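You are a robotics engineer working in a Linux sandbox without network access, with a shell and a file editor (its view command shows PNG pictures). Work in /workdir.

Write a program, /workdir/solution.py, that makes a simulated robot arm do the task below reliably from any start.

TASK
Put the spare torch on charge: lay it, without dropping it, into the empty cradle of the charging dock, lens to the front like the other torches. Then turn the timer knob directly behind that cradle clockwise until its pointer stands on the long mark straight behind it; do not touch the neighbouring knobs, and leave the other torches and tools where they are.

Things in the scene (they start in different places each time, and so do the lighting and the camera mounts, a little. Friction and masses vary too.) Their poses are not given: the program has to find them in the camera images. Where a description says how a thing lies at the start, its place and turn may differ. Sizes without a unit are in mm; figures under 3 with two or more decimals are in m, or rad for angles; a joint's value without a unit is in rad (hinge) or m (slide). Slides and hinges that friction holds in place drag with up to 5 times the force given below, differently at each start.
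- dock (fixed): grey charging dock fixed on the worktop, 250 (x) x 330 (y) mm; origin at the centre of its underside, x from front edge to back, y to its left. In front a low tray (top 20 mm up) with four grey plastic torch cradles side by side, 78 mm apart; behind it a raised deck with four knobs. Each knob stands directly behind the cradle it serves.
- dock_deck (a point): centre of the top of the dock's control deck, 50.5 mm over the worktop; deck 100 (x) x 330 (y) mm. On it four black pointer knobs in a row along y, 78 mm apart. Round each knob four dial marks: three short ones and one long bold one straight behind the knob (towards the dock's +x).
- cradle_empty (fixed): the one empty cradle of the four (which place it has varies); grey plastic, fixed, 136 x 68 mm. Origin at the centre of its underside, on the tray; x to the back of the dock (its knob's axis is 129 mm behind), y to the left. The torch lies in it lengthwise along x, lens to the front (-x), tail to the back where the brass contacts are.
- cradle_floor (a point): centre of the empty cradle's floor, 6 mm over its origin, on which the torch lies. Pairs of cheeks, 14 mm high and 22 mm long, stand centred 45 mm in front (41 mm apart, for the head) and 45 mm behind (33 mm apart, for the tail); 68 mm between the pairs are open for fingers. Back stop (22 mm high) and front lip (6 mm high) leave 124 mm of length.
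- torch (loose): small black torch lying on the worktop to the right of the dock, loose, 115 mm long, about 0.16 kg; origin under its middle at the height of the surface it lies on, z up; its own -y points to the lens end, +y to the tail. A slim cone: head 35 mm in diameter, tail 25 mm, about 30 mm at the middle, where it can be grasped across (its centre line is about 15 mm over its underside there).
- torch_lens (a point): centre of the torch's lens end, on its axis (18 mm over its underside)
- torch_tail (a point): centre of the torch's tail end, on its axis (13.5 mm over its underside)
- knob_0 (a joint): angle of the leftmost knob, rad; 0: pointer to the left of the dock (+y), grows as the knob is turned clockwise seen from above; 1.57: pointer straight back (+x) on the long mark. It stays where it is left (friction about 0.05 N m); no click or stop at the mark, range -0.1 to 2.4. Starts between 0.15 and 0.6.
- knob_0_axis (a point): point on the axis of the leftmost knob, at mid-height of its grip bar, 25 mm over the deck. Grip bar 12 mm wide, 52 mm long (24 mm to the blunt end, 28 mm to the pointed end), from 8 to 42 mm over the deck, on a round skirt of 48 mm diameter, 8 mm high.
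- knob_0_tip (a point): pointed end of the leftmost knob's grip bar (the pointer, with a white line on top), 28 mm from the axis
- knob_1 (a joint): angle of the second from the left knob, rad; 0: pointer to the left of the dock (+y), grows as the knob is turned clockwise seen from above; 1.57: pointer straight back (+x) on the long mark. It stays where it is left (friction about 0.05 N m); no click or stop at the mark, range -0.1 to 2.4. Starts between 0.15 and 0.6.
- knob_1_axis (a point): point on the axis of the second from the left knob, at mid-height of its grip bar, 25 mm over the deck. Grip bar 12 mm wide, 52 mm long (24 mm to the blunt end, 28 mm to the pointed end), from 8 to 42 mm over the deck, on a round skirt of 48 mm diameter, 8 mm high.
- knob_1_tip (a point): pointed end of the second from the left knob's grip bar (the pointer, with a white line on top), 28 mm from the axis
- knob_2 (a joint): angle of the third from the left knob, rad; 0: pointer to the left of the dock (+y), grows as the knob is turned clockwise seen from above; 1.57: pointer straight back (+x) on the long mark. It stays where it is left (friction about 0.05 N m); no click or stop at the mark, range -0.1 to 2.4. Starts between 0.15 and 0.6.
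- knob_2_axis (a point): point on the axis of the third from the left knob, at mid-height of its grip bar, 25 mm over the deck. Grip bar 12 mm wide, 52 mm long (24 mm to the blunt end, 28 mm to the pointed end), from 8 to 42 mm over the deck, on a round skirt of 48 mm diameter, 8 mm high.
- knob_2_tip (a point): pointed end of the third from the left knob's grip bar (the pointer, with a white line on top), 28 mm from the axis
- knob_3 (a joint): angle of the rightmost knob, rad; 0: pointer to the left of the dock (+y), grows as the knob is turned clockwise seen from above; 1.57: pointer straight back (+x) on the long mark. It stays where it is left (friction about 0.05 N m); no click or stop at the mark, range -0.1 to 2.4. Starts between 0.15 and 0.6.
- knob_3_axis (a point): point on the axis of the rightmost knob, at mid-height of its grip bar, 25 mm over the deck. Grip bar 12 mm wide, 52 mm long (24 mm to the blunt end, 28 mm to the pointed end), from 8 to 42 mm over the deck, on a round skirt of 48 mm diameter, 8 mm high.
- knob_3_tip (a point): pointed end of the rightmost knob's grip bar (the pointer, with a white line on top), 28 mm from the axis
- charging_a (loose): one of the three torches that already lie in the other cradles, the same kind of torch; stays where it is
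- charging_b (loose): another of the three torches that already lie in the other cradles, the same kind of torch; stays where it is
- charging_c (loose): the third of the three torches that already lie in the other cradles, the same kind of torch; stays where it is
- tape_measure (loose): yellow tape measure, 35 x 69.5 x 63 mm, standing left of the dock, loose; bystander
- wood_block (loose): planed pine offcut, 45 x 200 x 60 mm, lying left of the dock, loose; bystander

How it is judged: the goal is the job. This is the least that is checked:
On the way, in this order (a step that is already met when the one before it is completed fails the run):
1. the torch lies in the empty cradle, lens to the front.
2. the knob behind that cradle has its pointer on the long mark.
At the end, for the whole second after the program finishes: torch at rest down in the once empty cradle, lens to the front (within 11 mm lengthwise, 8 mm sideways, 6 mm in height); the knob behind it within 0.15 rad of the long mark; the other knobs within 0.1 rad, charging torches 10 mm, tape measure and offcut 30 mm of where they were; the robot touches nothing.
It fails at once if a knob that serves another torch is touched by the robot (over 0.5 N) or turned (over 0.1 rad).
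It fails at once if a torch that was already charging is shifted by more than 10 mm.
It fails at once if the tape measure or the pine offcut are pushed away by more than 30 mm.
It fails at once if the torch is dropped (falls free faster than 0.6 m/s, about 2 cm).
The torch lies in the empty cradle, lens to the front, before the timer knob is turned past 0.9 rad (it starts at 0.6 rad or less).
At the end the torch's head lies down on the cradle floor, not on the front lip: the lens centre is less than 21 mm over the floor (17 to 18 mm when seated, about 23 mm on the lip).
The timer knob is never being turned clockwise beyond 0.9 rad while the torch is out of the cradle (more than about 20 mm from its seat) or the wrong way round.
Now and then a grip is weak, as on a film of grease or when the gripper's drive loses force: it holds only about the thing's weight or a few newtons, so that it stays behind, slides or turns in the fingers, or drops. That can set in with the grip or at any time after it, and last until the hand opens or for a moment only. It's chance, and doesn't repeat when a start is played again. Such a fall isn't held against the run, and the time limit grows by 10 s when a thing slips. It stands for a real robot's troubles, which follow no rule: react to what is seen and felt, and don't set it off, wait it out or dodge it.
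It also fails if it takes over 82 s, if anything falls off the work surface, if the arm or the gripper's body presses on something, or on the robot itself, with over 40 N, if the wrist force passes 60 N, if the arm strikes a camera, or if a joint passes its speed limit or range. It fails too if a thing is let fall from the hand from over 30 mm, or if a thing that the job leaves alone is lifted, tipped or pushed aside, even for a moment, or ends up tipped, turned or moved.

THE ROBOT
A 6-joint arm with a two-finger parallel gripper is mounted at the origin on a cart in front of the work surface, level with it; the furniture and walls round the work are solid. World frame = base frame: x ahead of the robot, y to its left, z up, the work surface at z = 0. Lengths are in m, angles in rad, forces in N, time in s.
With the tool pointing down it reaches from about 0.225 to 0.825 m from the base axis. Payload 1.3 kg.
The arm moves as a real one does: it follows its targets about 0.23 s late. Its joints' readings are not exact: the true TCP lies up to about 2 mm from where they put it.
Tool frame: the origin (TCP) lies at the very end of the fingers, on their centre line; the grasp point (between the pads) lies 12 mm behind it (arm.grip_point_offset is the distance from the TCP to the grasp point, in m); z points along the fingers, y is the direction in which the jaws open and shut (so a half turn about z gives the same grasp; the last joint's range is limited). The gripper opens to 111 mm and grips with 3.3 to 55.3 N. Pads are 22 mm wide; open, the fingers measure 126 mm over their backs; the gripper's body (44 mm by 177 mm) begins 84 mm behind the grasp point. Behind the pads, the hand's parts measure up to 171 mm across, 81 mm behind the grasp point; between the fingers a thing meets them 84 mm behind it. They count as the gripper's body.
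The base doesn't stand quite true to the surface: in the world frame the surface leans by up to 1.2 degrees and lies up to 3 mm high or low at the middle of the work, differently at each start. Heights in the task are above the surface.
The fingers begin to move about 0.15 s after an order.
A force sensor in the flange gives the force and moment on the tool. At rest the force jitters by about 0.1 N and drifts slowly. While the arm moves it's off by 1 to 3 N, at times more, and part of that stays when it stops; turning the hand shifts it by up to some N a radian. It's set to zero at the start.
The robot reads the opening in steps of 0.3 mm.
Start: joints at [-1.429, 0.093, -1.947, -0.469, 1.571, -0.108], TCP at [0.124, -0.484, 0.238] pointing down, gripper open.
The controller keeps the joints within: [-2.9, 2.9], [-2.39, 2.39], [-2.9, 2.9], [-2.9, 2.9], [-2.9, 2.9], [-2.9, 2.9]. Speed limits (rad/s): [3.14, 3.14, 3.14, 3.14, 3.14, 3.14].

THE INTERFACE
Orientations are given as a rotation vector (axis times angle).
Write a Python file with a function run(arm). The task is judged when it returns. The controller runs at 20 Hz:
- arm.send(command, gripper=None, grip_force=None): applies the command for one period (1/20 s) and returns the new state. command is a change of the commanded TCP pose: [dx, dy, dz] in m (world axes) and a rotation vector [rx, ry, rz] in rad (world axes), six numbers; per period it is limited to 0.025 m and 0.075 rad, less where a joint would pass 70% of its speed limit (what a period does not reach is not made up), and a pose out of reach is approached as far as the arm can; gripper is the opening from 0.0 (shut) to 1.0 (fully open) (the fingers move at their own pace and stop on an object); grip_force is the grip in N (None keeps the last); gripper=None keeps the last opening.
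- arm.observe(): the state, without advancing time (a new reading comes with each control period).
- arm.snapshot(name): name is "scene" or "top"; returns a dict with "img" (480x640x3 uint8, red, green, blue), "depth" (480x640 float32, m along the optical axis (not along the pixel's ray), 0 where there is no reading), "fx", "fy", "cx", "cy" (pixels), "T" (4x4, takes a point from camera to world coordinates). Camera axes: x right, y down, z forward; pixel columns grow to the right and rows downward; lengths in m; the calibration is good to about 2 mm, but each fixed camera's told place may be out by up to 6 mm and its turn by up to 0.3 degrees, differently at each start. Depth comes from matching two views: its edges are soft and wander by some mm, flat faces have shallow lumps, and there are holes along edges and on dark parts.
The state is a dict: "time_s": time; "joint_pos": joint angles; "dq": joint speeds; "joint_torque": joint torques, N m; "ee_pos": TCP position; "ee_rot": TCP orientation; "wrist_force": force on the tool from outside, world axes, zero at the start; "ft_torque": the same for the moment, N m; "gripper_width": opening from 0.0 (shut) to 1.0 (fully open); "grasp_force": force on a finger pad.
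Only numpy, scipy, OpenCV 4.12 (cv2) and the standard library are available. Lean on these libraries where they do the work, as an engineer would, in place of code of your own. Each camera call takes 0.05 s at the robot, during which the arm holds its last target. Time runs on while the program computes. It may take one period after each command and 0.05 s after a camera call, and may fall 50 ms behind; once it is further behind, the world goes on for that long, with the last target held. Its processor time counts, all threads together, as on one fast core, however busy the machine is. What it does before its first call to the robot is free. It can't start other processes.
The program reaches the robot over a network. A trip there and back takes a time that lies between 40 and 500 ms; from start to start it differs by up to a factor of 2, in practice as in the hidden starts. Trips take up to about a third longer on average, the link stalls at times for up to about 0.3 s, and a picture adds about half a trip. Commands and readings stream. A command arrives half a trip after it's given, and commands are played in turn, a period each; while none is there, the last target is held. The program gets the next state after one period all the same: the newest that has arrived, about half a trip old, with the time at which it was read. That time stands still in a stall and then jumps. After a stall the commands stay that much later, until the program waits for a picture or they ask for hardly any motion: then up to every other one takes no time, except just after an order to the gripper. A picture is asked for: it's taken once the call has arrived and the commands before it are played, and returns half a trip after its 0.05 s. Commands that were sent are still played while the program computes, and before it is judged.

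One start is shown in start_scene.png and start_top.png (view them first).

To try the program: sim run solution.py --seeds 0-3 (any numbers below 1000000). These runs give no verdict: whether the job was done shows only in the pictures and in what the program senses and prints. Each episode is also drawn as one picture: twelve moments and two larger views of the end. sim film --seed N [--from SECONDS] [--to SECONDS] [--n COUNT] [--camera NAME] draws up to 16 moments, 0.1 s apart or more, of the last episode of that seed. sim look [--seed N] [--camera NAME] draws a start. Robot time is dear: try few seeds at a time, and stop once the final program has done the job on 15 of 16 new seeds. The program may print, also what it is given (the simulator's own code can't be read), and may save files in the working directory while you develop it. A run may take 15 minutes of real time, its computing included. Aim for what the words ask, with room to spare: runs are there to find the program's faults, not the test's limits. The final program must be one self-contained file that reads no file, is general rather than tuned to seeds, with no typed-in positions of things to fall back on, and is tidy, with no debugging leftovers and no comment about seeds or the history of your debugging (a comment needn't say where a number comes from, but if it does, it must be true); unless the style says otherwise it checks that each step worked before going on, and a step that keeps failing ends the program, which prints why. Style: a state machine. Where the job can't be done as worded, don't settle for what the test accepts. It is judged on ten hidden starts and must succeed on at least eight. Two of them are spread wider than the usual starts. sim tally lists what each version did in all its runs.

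View /workdir/start_scene.png

View /workdir/start_top.png

```bash
cd /workdir; ls -la; sim --help; sim run --help; sim look --help; sim film --help; nproc; python3 -c "import numpy,scipy,cv2;print(numpy.__version__,scipy.__version__)"
```

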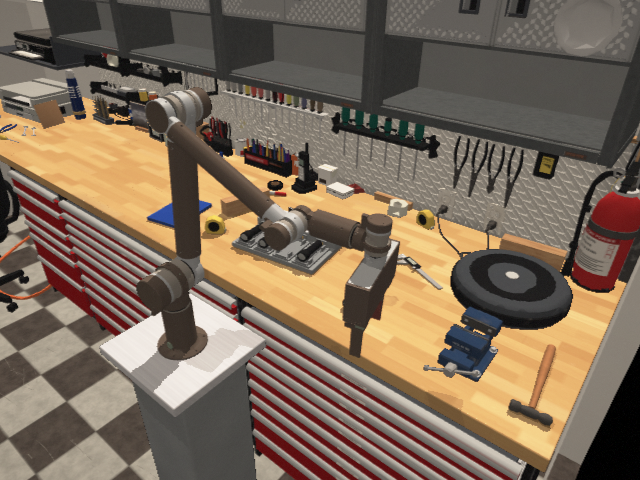

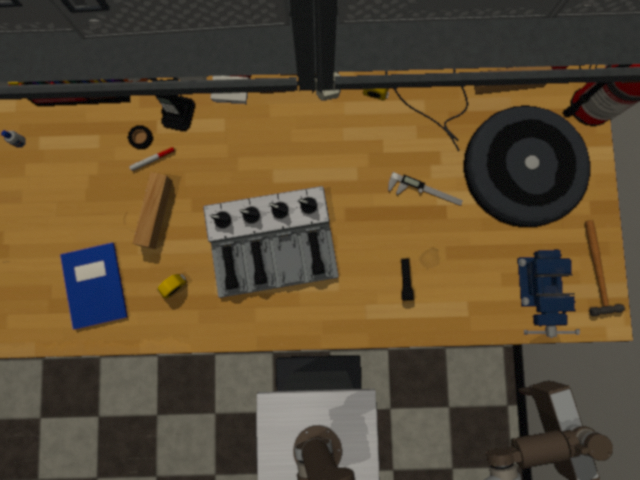

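```text
total 884
drwxr-xr-x  3 agent agent   4096 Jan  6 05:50 .
drwxr-xr-x 23 root  root    4096 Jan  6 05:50 ..
drwxr-xr-x  2 agent agent   4096 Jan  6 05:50 pics
-rw-r--r--  1 agent agent 521483 Jan  1  1970 start_scene.png
-rw-r--r--  1 agent agent 366349 Jan  1  1970 start_top.png
usage: sim [-h] {run,look,film,tally} ...

positional arguments:
  {run,look,film,tally}

options:
  -h, --help            show this help message and exit
usage: sim run [-h] [--seeds SEEDS] [--film] program

positional arguments:
  program

options:
  -h, --help     show this help message and exit
  --seeds SEEDS
  --film
usage: sim look [-h] [--seed SEED] [--camera CAMERA]

options:
  -h, --help       show this help message and exit
  --seed SEED
  --camera CAMERA
usage: sim film [-h] [--seed SEED] [--from START] [--to STOP] [--n N]
                [--camera CAMERA]

options:
  -h, --help       show this help message and exit
  --seed SEED
  --from START
  --to STOP
  --n N
  --camera CAMERA
4
2.3.5 1.16.1
```

```bash
cd /workdir; mkdir -p data; cat > probe.py <<'E'
import numpy as np, pickle, time, os
def run(arm):
    s=arm.observe(); print(s); print([a for a in dir(arm) if not a.startswith('_')], arm.grip_point_offset)
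    d={'top':[arm.snapshot('top') for _ in range(4)],'scene':[arm.snapshot('scene') for _ in range(2)],'s':s}
    print(arm.observe()['time_s'])
    n=len(os.listdir('data'))
    pickle.dump(d,open('data/p%02d.pkl'%n,'wb'))
    for k in ('top','scene'):
        print({a:b for a,b in d[k][0].items() if a not in('img','depth')})
E
sim run probe.py --seeds 0-1; ls data pics
```

```text
seed 0: ran (2.64 s)
  peaks (forces smoothed over 0.04 s; joint_speed as a share of its limit): {'wrist_N': 0.05, 'joint_speed': 0.0}
  printed:
    {'time_s': 0.0, 'joint_pos': array([-1.42743226,  0.09280902, -1.9476198 , -0.45937413,  1.56912569,
           -0.10763144]), 'dq': array([ 2.24932778e-05, -1.20634131e-03,  1.00413740e-04, -6.46802630e-04,
           -4.48750661e-03,  8.87823847e-05]), 'joint_torque': array([-2.99775043e-02, -1.62916920e+01,  1.20850343e+01, -1.63915762e+00,
           -6.04179180e-05,  1.44750195e-03]), 'ee_pos': array([ 0.12346376, -0.4820427 ,  0.23675524]), 'ee_rot': array([-2.47733353,  1.92225841,  0.01339277]), 'wrist_force': array([0., 0., 0.]), 'ft_torque': array([-6.13475600e-05, -8.63179768e-04,  5.22146419e-04]), 'grasp_force': 0.0, 'gripper_width': 0.9987580993520518}
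    ['IKError', 'grip_point_offset', 'observe', 'send', 'snapshot'] 0.0115
    1.275
    {'fx': 513.5728933220637, 'fy': 513.5728933220637, 'cx': 318.3621779225322, 'cy': 243.40716315286969, 'T': array([[ 0.00265377, -0.99357677,  0.11312897,  0.38427155],
           [-0.99995409, -0.00159497,  0.00944874, -0.01534369],
           [-0.00920761, -0.11314885, -0.99353538,  1.38329891],
           [ 0.        ,  0.        ,  0.        ,  1.        ]])}
    {'fx': 477.597926167248, 'fy': 477.597926167248, 'cx': 313.73949908759744, 'cy': 243.42700132778407, 'T': array([[ 0.624017  , -0.42497678,  0.65574197, -0.49558457],
           [-0.78050794, -0.29865674,  0.54919169, -0.87375576],
           [-0.03755195, -0.85451676, -0.51806463,  0.86773421],
           [ 0.        ,  0.        ,  0.        ,  1.        ]])}
seed 1: ran (2.82 s)
  peaks (forces smoothed over 0.04 s; joint_speed as a share of its limit): {'wrist_N': 0.1, 'joint_speed': 0.0}
  printed:
    {'time_s': 0.0, 'joint_pos': array([-1.4328822 ,  0.09282116, -1.94761891, -0.45940369,  1.56473597,
           -0.10768793]), 'dq': array([ 4.95524005e-06, -8.00560554e-05,  3.24383316e-04, -9.74522982e-05,
           -7.57563122e-03,  1.67294576e-03]), 'joint_torque': array([ 1.79768378e-01, -1.64420471e+01,  1.20385583e+01, -1.63167694e+00,
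            5.72082301e-02,  3.41912415e-03]), 'ee_pos': array([ 0.11986255, -0.48285084,  0.23675805]), 'ee_rot': array([-2.47461897,  1.9308211 ,  0.01815702]), 'wrist_force': array([0., 0., 0.]), 'ft_torque': array([0.01000474, 0.00666944, 0.0037699 ]), 'grasp_force': 0.0, 'gripper_width': 0.9987580993520518}
    ['IKError', 'grip_point_offset', 'observe', 'send', 'snapshot'] 0.0115
    1.45
    {'fx': 513.5728933220637, 'fy': 513.5728933220637, 'cx': 318.3621779225322, 'cy': 243.40716315286969, 'T': array([[-0.01915025, -0.9971867 ,  0.07247037,  0.40637182],
           [-0.99979645,  0.01863906, -0.0077235 , -0.0091282 ],
           [ 0.00635099, -0.07260352, -0.99734066,  1.37794908],
           [ 0.        ,  0.        ,  0.        ,  1.        ]])}
    {'fx': 477.597926167248, 'fy': 477.597926167248, 'cx': 313.73949908759744, 'cy': 243.42700132778407, 'T': array([[ 0.63298868, -0.41903353,  0.65095026, -0.46504866],
           [-0.77404451, -0.32797974,  0.54155737, -0.8446924 ],
           [-0.0134322 , -0.84666416, -0.53195807,  0.89409323],
           [ 0.        ,  0.        ,  0.        ,  1.        ]])}
2 run
data:
p00.pkl
p01.pkl

pics:
```

```bash
cd /workdir; sim run probe.py --seeds 2-9 | grep -E "^seed"; cat > view.py <<'E'
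import numpy as np, pickle, cv2, sys
def cloud(s,depth=None):
    d=s['depth'] if depth is None else depth
    v,u=np.mgrid[:480,:640]
    P=np.stack([(u-s['cx'])/s['fx']*d,(v-s['cy'])/s['fy']*d,d],-1)
    return P@s['T'][:3,:3].T+s['T'][:3,3]
if __name__=='__main__':
    d=pickle.load(open('data/p%02d.pkl'%int(sys.argv[1]),'rb'))
    s=d['top'][0]
    P=cloud(s); z=P[...,2]
    h=cv2.applyColorMap(np.clip((z+0.02)/0.13*255,0,255).astype(np.uint8),cv2.COLORMAP_TURBO); h[s['depth']==0]=0
    c=lambda a:cv2.resize(a[160:340,170:470],None,fx=4,fy=4,interpolation=cv2.INTER_NEAREST)
    cv2.imwrite('v.png',np.vstack([c(s['img'][...,::-1]),c(h)]))
    a,b=d['top'][:2]
    print(np.std(a['img'].astype(float)-b['img']), np.median(np.abs(a['depth']-b['depth'])[160:340,170:470]))
    s=d['scene'][0]
    P=cloud(s); z=P[...,2]
    h=cv2.applyColorMap(np.clip((z+0.02)/0.13*255,0,255).astype(np.uint8),cv2.COLORMAP_TURBO); h[s['depth']==0]=0
    c=lambda a:cv2.resize(a[180:340,190:490],None,fx=4,fy=4,interpolation=cv2.INTER_NEAREST)
    cv2.imwrite('v2.png',np.vstack([c(s['img'][...,::-1]),c(h)]))
E
python3 view.py 0; ls pics
```

View /workdir/v.png

View /workdir/v2.png

```text
seed 2: ran (3.33 s)
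seed 3: ran (2.68 s)
seed 4: ran (3.31 s)
seed 5: ran (3.53 s)
seed 6: ran (2.82 s)
seed 7: ran (2.99 s)
seed 8: ran (3.5 s)
seed 9: ran (2.8 s)
1.3681358650224928 0.0029976964
```

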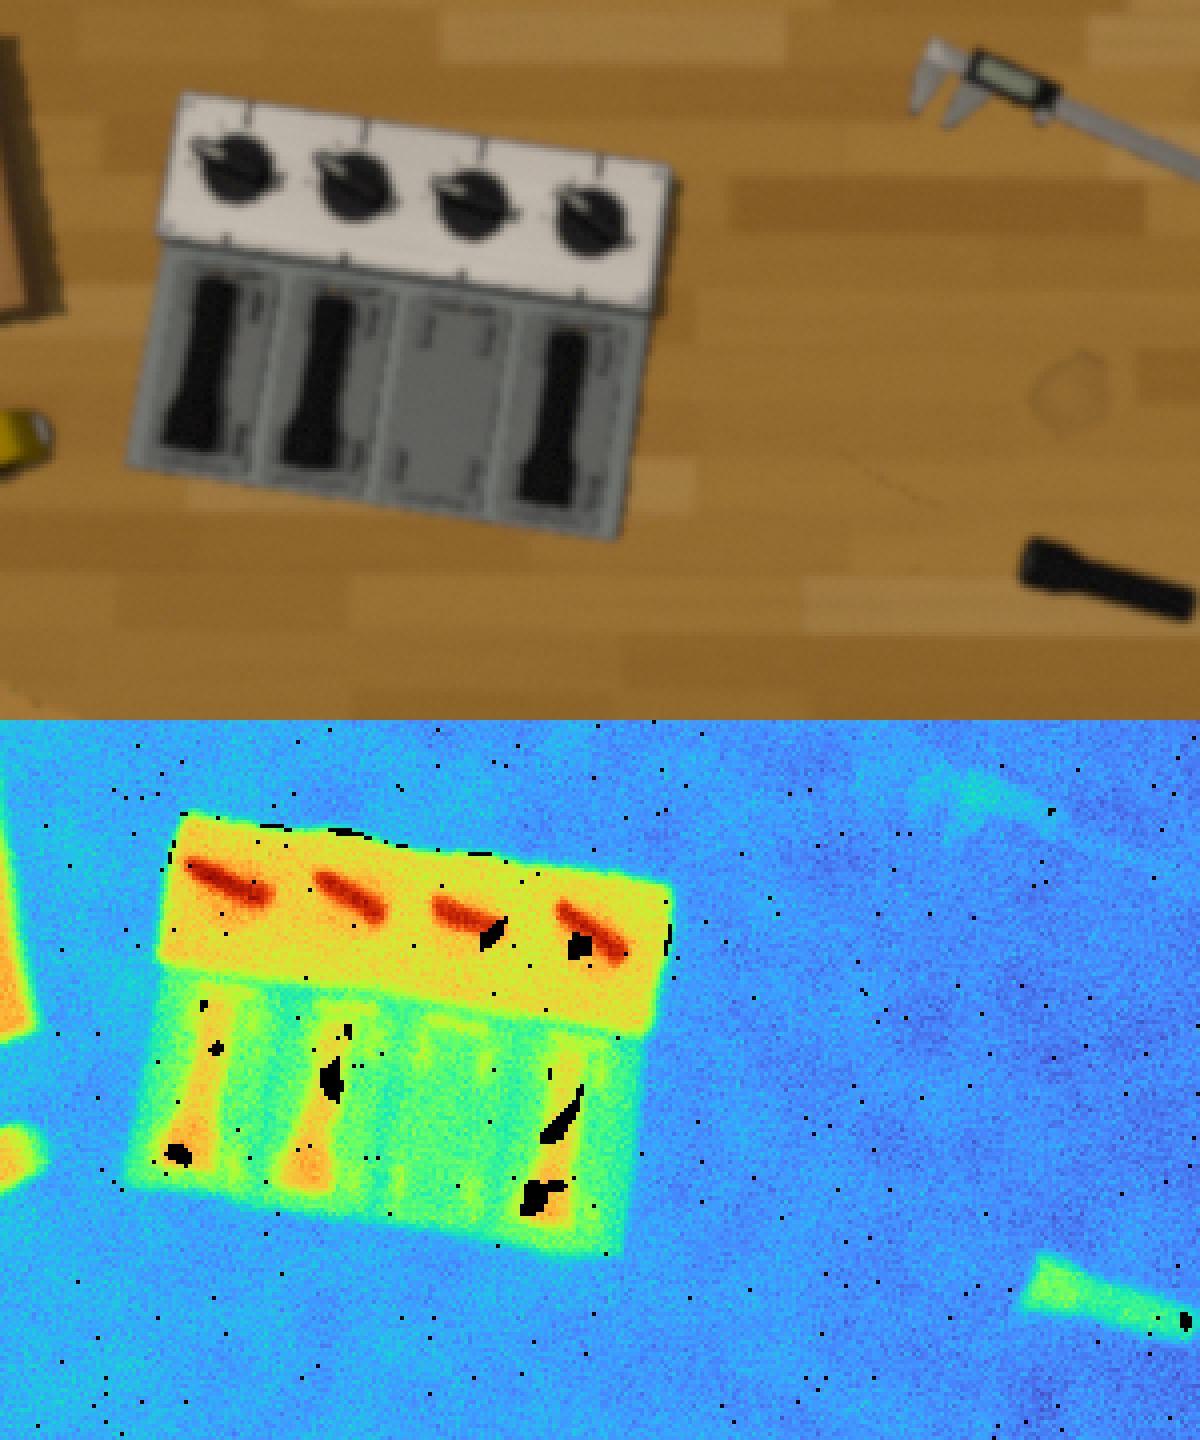

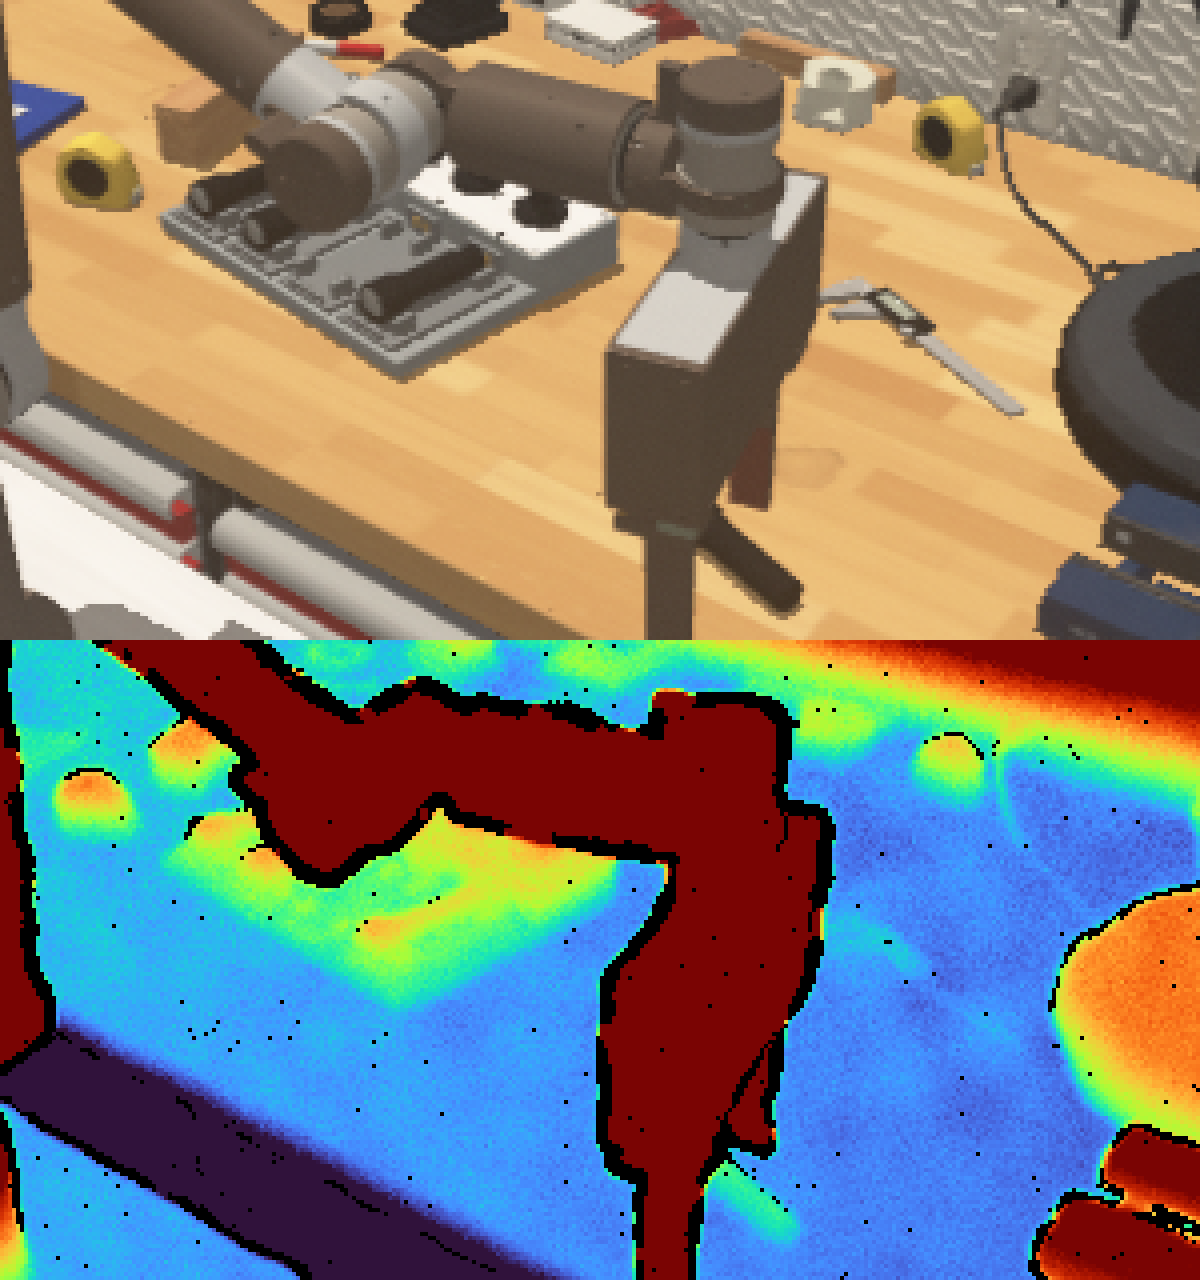

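```bash
cd /workdir; cat > v3.py <<'E'
import numpy as np,pickle,cv2
from view import cloud
T=[]
for i in range(10):
    d=pickle.load(open('data/p%02d.pkl'%i,'rb'));s=d['top'][0]
    T.append(cv2.resize(s['img'][130:370,120:520,::-1],None,fx=1.6,fy=1.6,interpolation=cv2.INTER_CUBIC))
    print(s['T'][:3,3].round(3),d['scene'][0]['T'][:3,3].round(3))
T+= [T[0]*0]*2
cv2.imwrite('v.png',np.vstack([np.hstack(T[i:i+3]) for i in range(0,12,3)]))
E
python3 v3.py; sim tally
```

View /workdir/v.png

```text
[ 0.384 -0.015  1.383] [-0.496 -0.874  0.868]
[ 0.406 -0.009  1.378] [-0.465 -0.845  0.894]
[ 0.357 -0.027  1.394] [-0.508 -0.858  0.86 ]
[ 0.402 -0.008  1.377] [-0.474 -0.839  0.916]
[ 0.361 -0.036  1.402] [-0.489 -0.851  0.861]
[ 0.365 -0.038  1.404] [-0.504 -0.876  0.867]
[ 0.388 -0.036  1.408] [-0.465 -0.839  0.913]
[ 0.372 -0.024  1.373] [-0.518 -0.871  0.849]
[ 0.369 -0.003  1.395] [-0.504 -0.843  0.903]
[ 0.377 -0.007  1.401] [-0.487 -0.826  0.893]
version 1, probe.py: 10 runs, on seeds 0-9; peak wrist force 2 N, highest fall 0 mm, largest shift of a thing to be left alone 2 mm
The program as it stands hasn't run.
```

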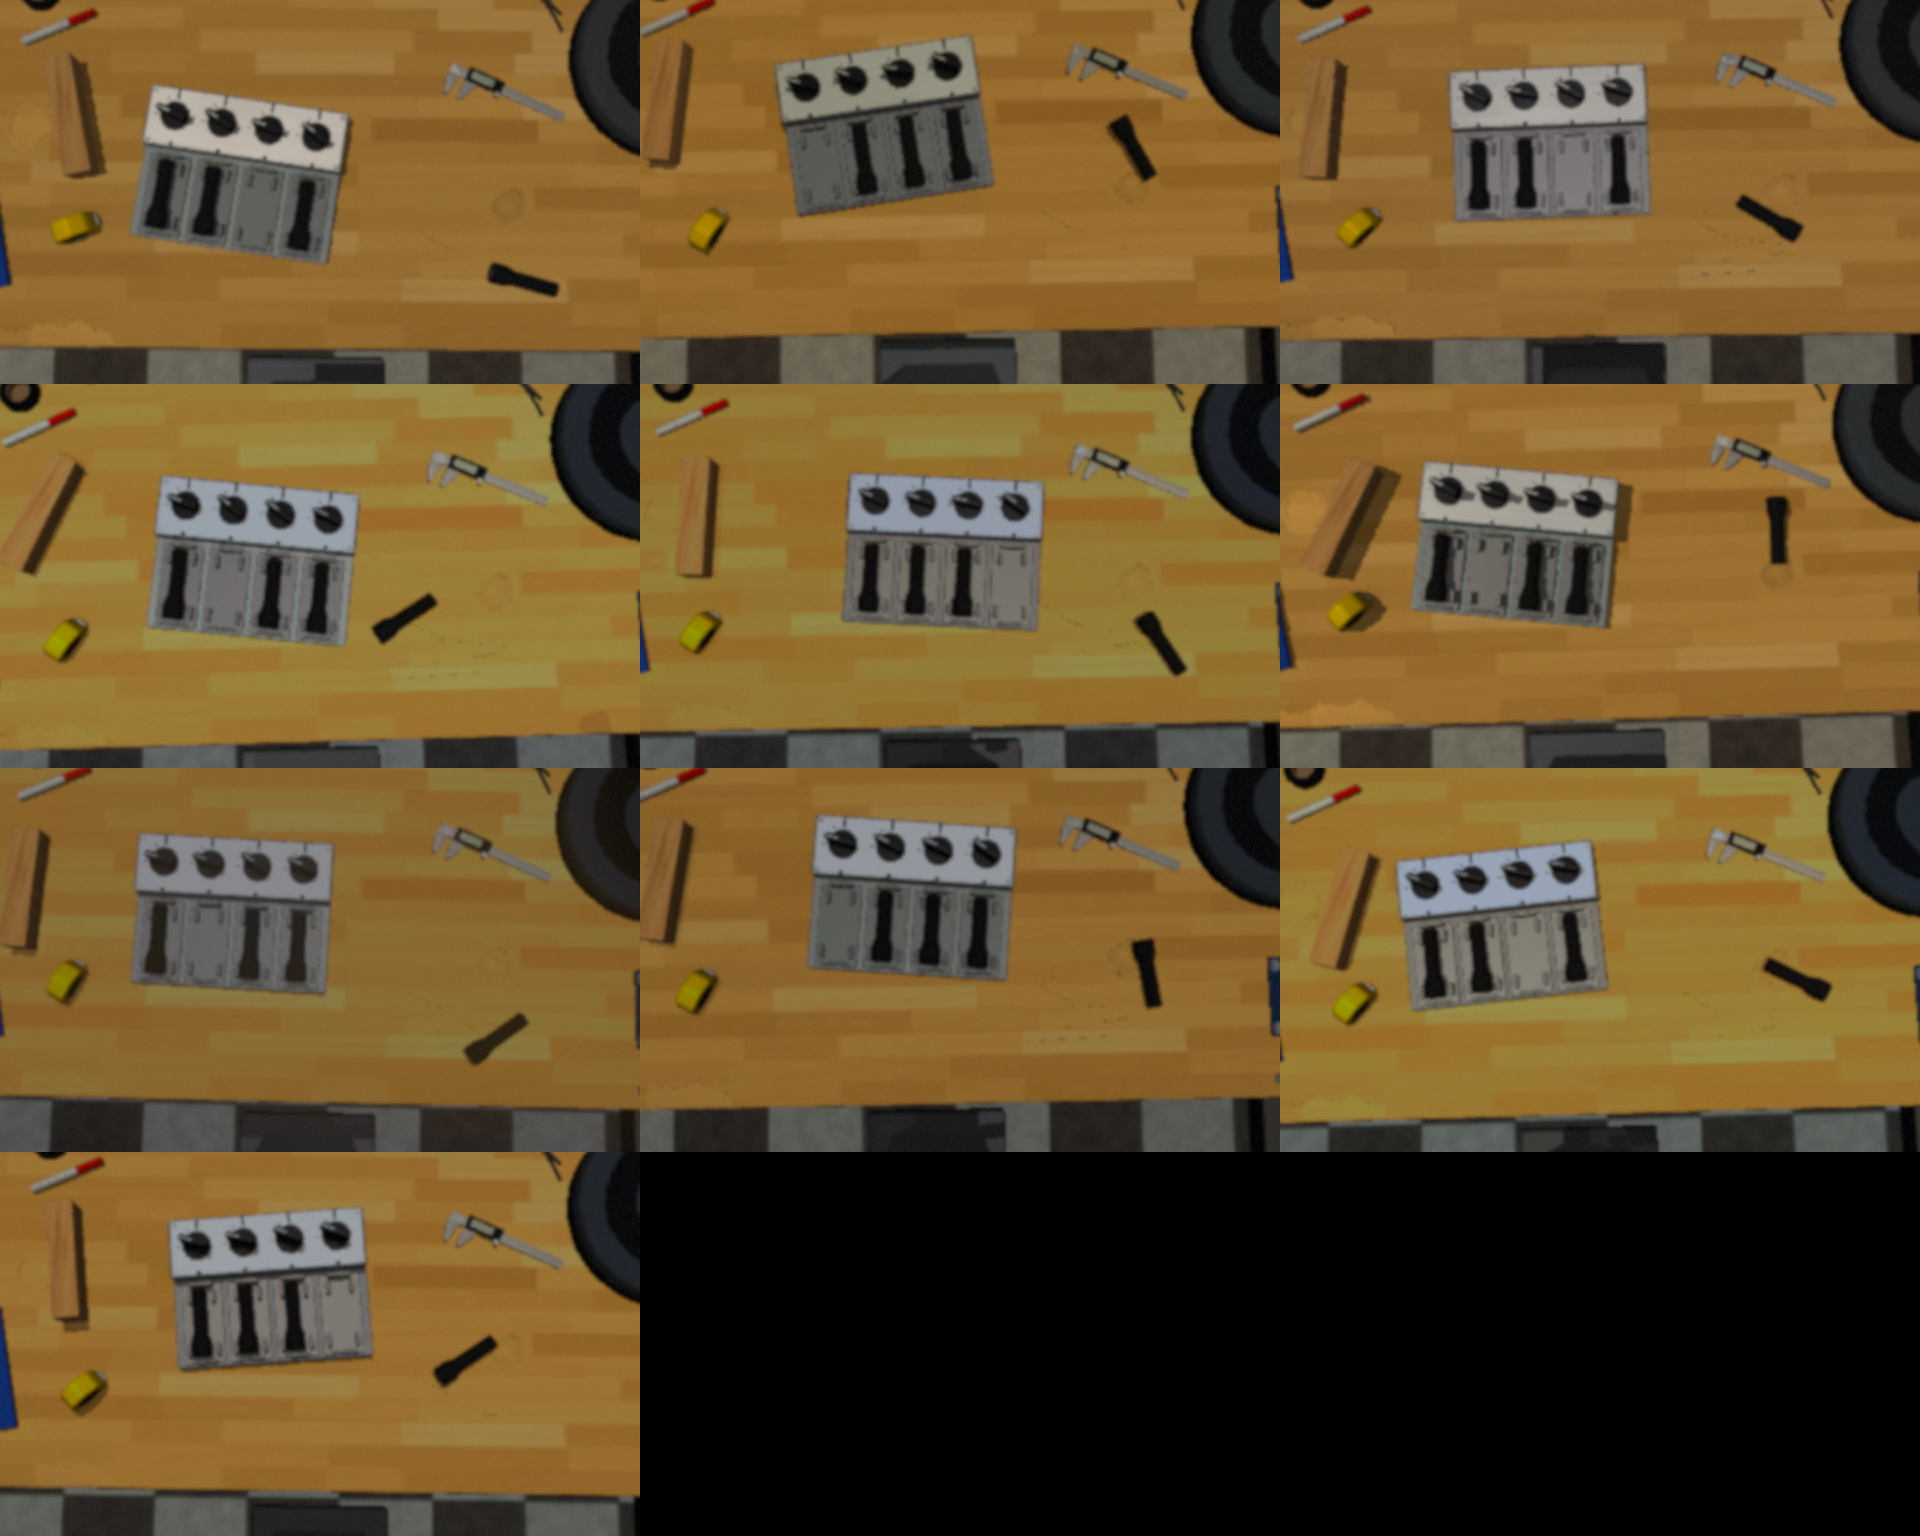

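```bash
cd /workdir; cat > per0.py <<'E'
import numpy as np, cv2
from scipy import ndimage as ndi
from scipy.optimize import least_squares
def unit(a): return np.array([np.cos(a),np.sin(a)])
class View:
    def __init__(s,shots):
        a=shots[0]; s.f=np.array([a['fx'],a['fy']]); s.c=np.array([a['cx'],a['cy']])
        s.R=a['T'][:3,:3]; s.o=a['T'][:3,3]
        s.img=np.mean([x['img'] for x in shots],0,dtype=np.float32)
        D=np.array([x['depth'] for x in shots]); n=(D>0).sum(0)
        s.depth=np.where(n>0,D.sum(0)/np.maximum(n,1),np.nan)
        v,u=np.mgrid[:480,:640]
        s.rays=np.stack([(u-s.c[0])/s.f[0],(v-s.c[1])/s.f[1],np.ones_like(u)],-1)@s.R.T
        s.P=s.o+s.rays*s.depth[...,None]
    def project(s,P):
        q=(P-s.o)@s.R
        return q[...,:2]/q[...,2:]*s.f+s.c
    def sample(s,im,P):
        uv=s.project(P)
        return ndi.map_coordinates(im,[uv[...,1],uv[...,0]],order=1,mode='nearest')
def fit_plane(v):
    P=v.P[::3,::3].reshape(-1,3); P=P[np.isfinite(P[:,2])]
    P=P[(P[:,0]>0.3)&(P[:,0]<0.85)&(abs(P[:,1])<0.5)&(abs(P[:,2])<0.03)]
    A=np.c_[P[:,:2],np.ones(len(P))]; k=np.ones(len(P),bool)
    for t in (0.012,0.008,0.005,0.005):
        c=np.linalg.lstsq(A[k],P[k,2],rcond=None)[0]; k=abs(A@c-P[:,2])<t
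    return c
def lift(pl,xy,h):
    xy=np.asarray(xy); return np.concatenate([xy,(xy@pl[:2]+pl[2]+h)[...,None]],-1)
def find_deck(v,pl):
    H=v.P[...,2]-v.P[...,:2]@pl[:2]-pl[2]
    m=(H>0.043)&(H<0.1)&(v.P[...,0]>0.3)&(v.P[...,0]<0.9)&(abs(v.P[...,1])<0.5)
    m=cv2.morphologyEx(m.astype(np.uint8),cv2.MORPH_CLOSE,np.ones((3,3),np.uint8))
    m=ndi.binary_fill_holes(m).astype(np.uint8)
    m=cv2.morphologyEx(m,cv2.MORPH_OPEN,cv2.getStructuringElement(cv2.MORPH_ELLIPSE,(21,21)))
    n,L=cv2.connectedComponents(m); best=None
    for i in range(1,n):
        p=v.P[(L==i)&np.isfinite(H)][:,:2]
        c,(w,h),a=cv2.minAreaRect(p.astype(np.float32)); a=np.radians(a)
        if w>h: w,h,a=h,w,a+np.pi/2
        e=abs(w-.1)+abs(h-.33)
        if best is None or e<best[0]: best=e,np.array(c),(a+np.pi/2)%np.pi-np.pi/2
    return best
if __name__=='__main__':
    import pickle
    ims=[]
    for i in range(10):
        d=pickle.load(open('data/p%02d.pkl'%i,'rb')); v=View(d['top']); pl=fit_plane(v)
        e,c,a=find_deck(v,pl)
        H=v.P[...,2]-v.P[...,:2]@pl[:2]-pl[2]
        print(i,np.degrees(pl[:2]).round(2),round(1e3*(pl@[.55,0,1]),1),e,c,a)
        X,Y=np.meshgrid(np.arange(70,-220,-.5)/1e3,np.arange(180,-180,-.5)/1e3,indexing='ij')
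        xy=c+X[...,None]*unit(a)+Y[...,None]*unit(a+np.pi/2)
        ims.append(np.stack([v.sample(v.img[...,k],lift(pl,xy,.0505)) for k in (2,1,0)],-1))
        # cart plate
        k=(abs(v.P[...,0]-.1)<.03)&(abs(v.P[...,1])<.13); print('   plate',np.nanmedian(v.P[k][:,2])*1e3)
        k=(v.P[...,2]>.45)&(v.P[...,0]>.5)&(abs(v.P[...,1])<.3); print('   cab',np.percentile(v.P[k][:,0],1),np.percentile(v.P[k][:,2],[1,50]))
    cv2.imwrite('v.png',np.vstack([np.hstack(ims[0:2]),np.hstack(ims[5:7])])*1.3)
E
python3 per0.py
```

View /workdir/v.png

```text
0 [-0.05  0.66] 6.8 0.006047569513320944 [0.62377936 0.11490795] -0.1505285227140032
   plate 6.948124917773857
   cab 0.793219978922384 [0.45377023 0.47527776]
1 [-1.05  0.16] -1.6 0.007966719865798971 [0.67382133 0.1088626 ] 0.12640922979467284
   plate 6.184668445820551
   cab 0.7973080252845486 [0.45156253 0.46036806]
2 [1.01 0.1 ] -2.6 0.007012646198272715 [0.65939766 0.06599543] 0.017205594611727992
   plate -11.102296717863558
   cab 0.7753719284080973 [0.45302994 0.47269652]
3 [-0.86 -0.18] -3.5 0.004357233941555044 [0.62782371 0.07295705] -0.12057168887613834
   plate 2.2218668072586656
   cab 0.794725179349477 [0.45185866 0.46179304]
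4 [-0.15  0.99] -1.8 0.008239336609840414 [0.62743402 0.00146011] -0.06470655868954633
   plate -0.8525587808920765
   cab 0.7872631485677892 [0.45221939 0.46803871]
5 [0.32 0.89] 4.9 0.005751762092113505 [0.63578624 0.11224574] -0.1217326939533585
   plate 2.7855321997447557
   cab 0.7884341315335034 [0.45389198 0.47593189]
6 [-0.75  0.03] 4.3 0.009418803751468668 [0.64915735 0.11979948] -0.03653617331090597
   plate 9.983408326437848
   cab 0.7982304762261304 [0.45254717 0.46868586]
7 [0.83 0.99] -1.5 0.006268415153026591 [0.67582768 0.02879269] -0.08153720414662935
   plate -8.131819668112827
   cab 0.782052807148321 [0.45275823 0.47339682]
8 [-0.53 -0.07] 2.8 0.008351053595542918 [0.65024072 0.14132743] 0.07126228757504771
   plate 6.173106093863456
   cab 0.7935692496823813 [0.45261378 0.4681636 ]
9 [-0.69 -0.43] -1.6 0.007961608767509482 [0.68157405 0.09020307] 0.09890173850086703
   plate 4.077353087548641
   cab 0.8056910800112611 [0.45211029 0.46315382]
[ WARN:0@3.319] global loadsave.cpp:1063 imwrite_ Unsupported depth image for selected encoder is fallbacked to CV_8U.
```

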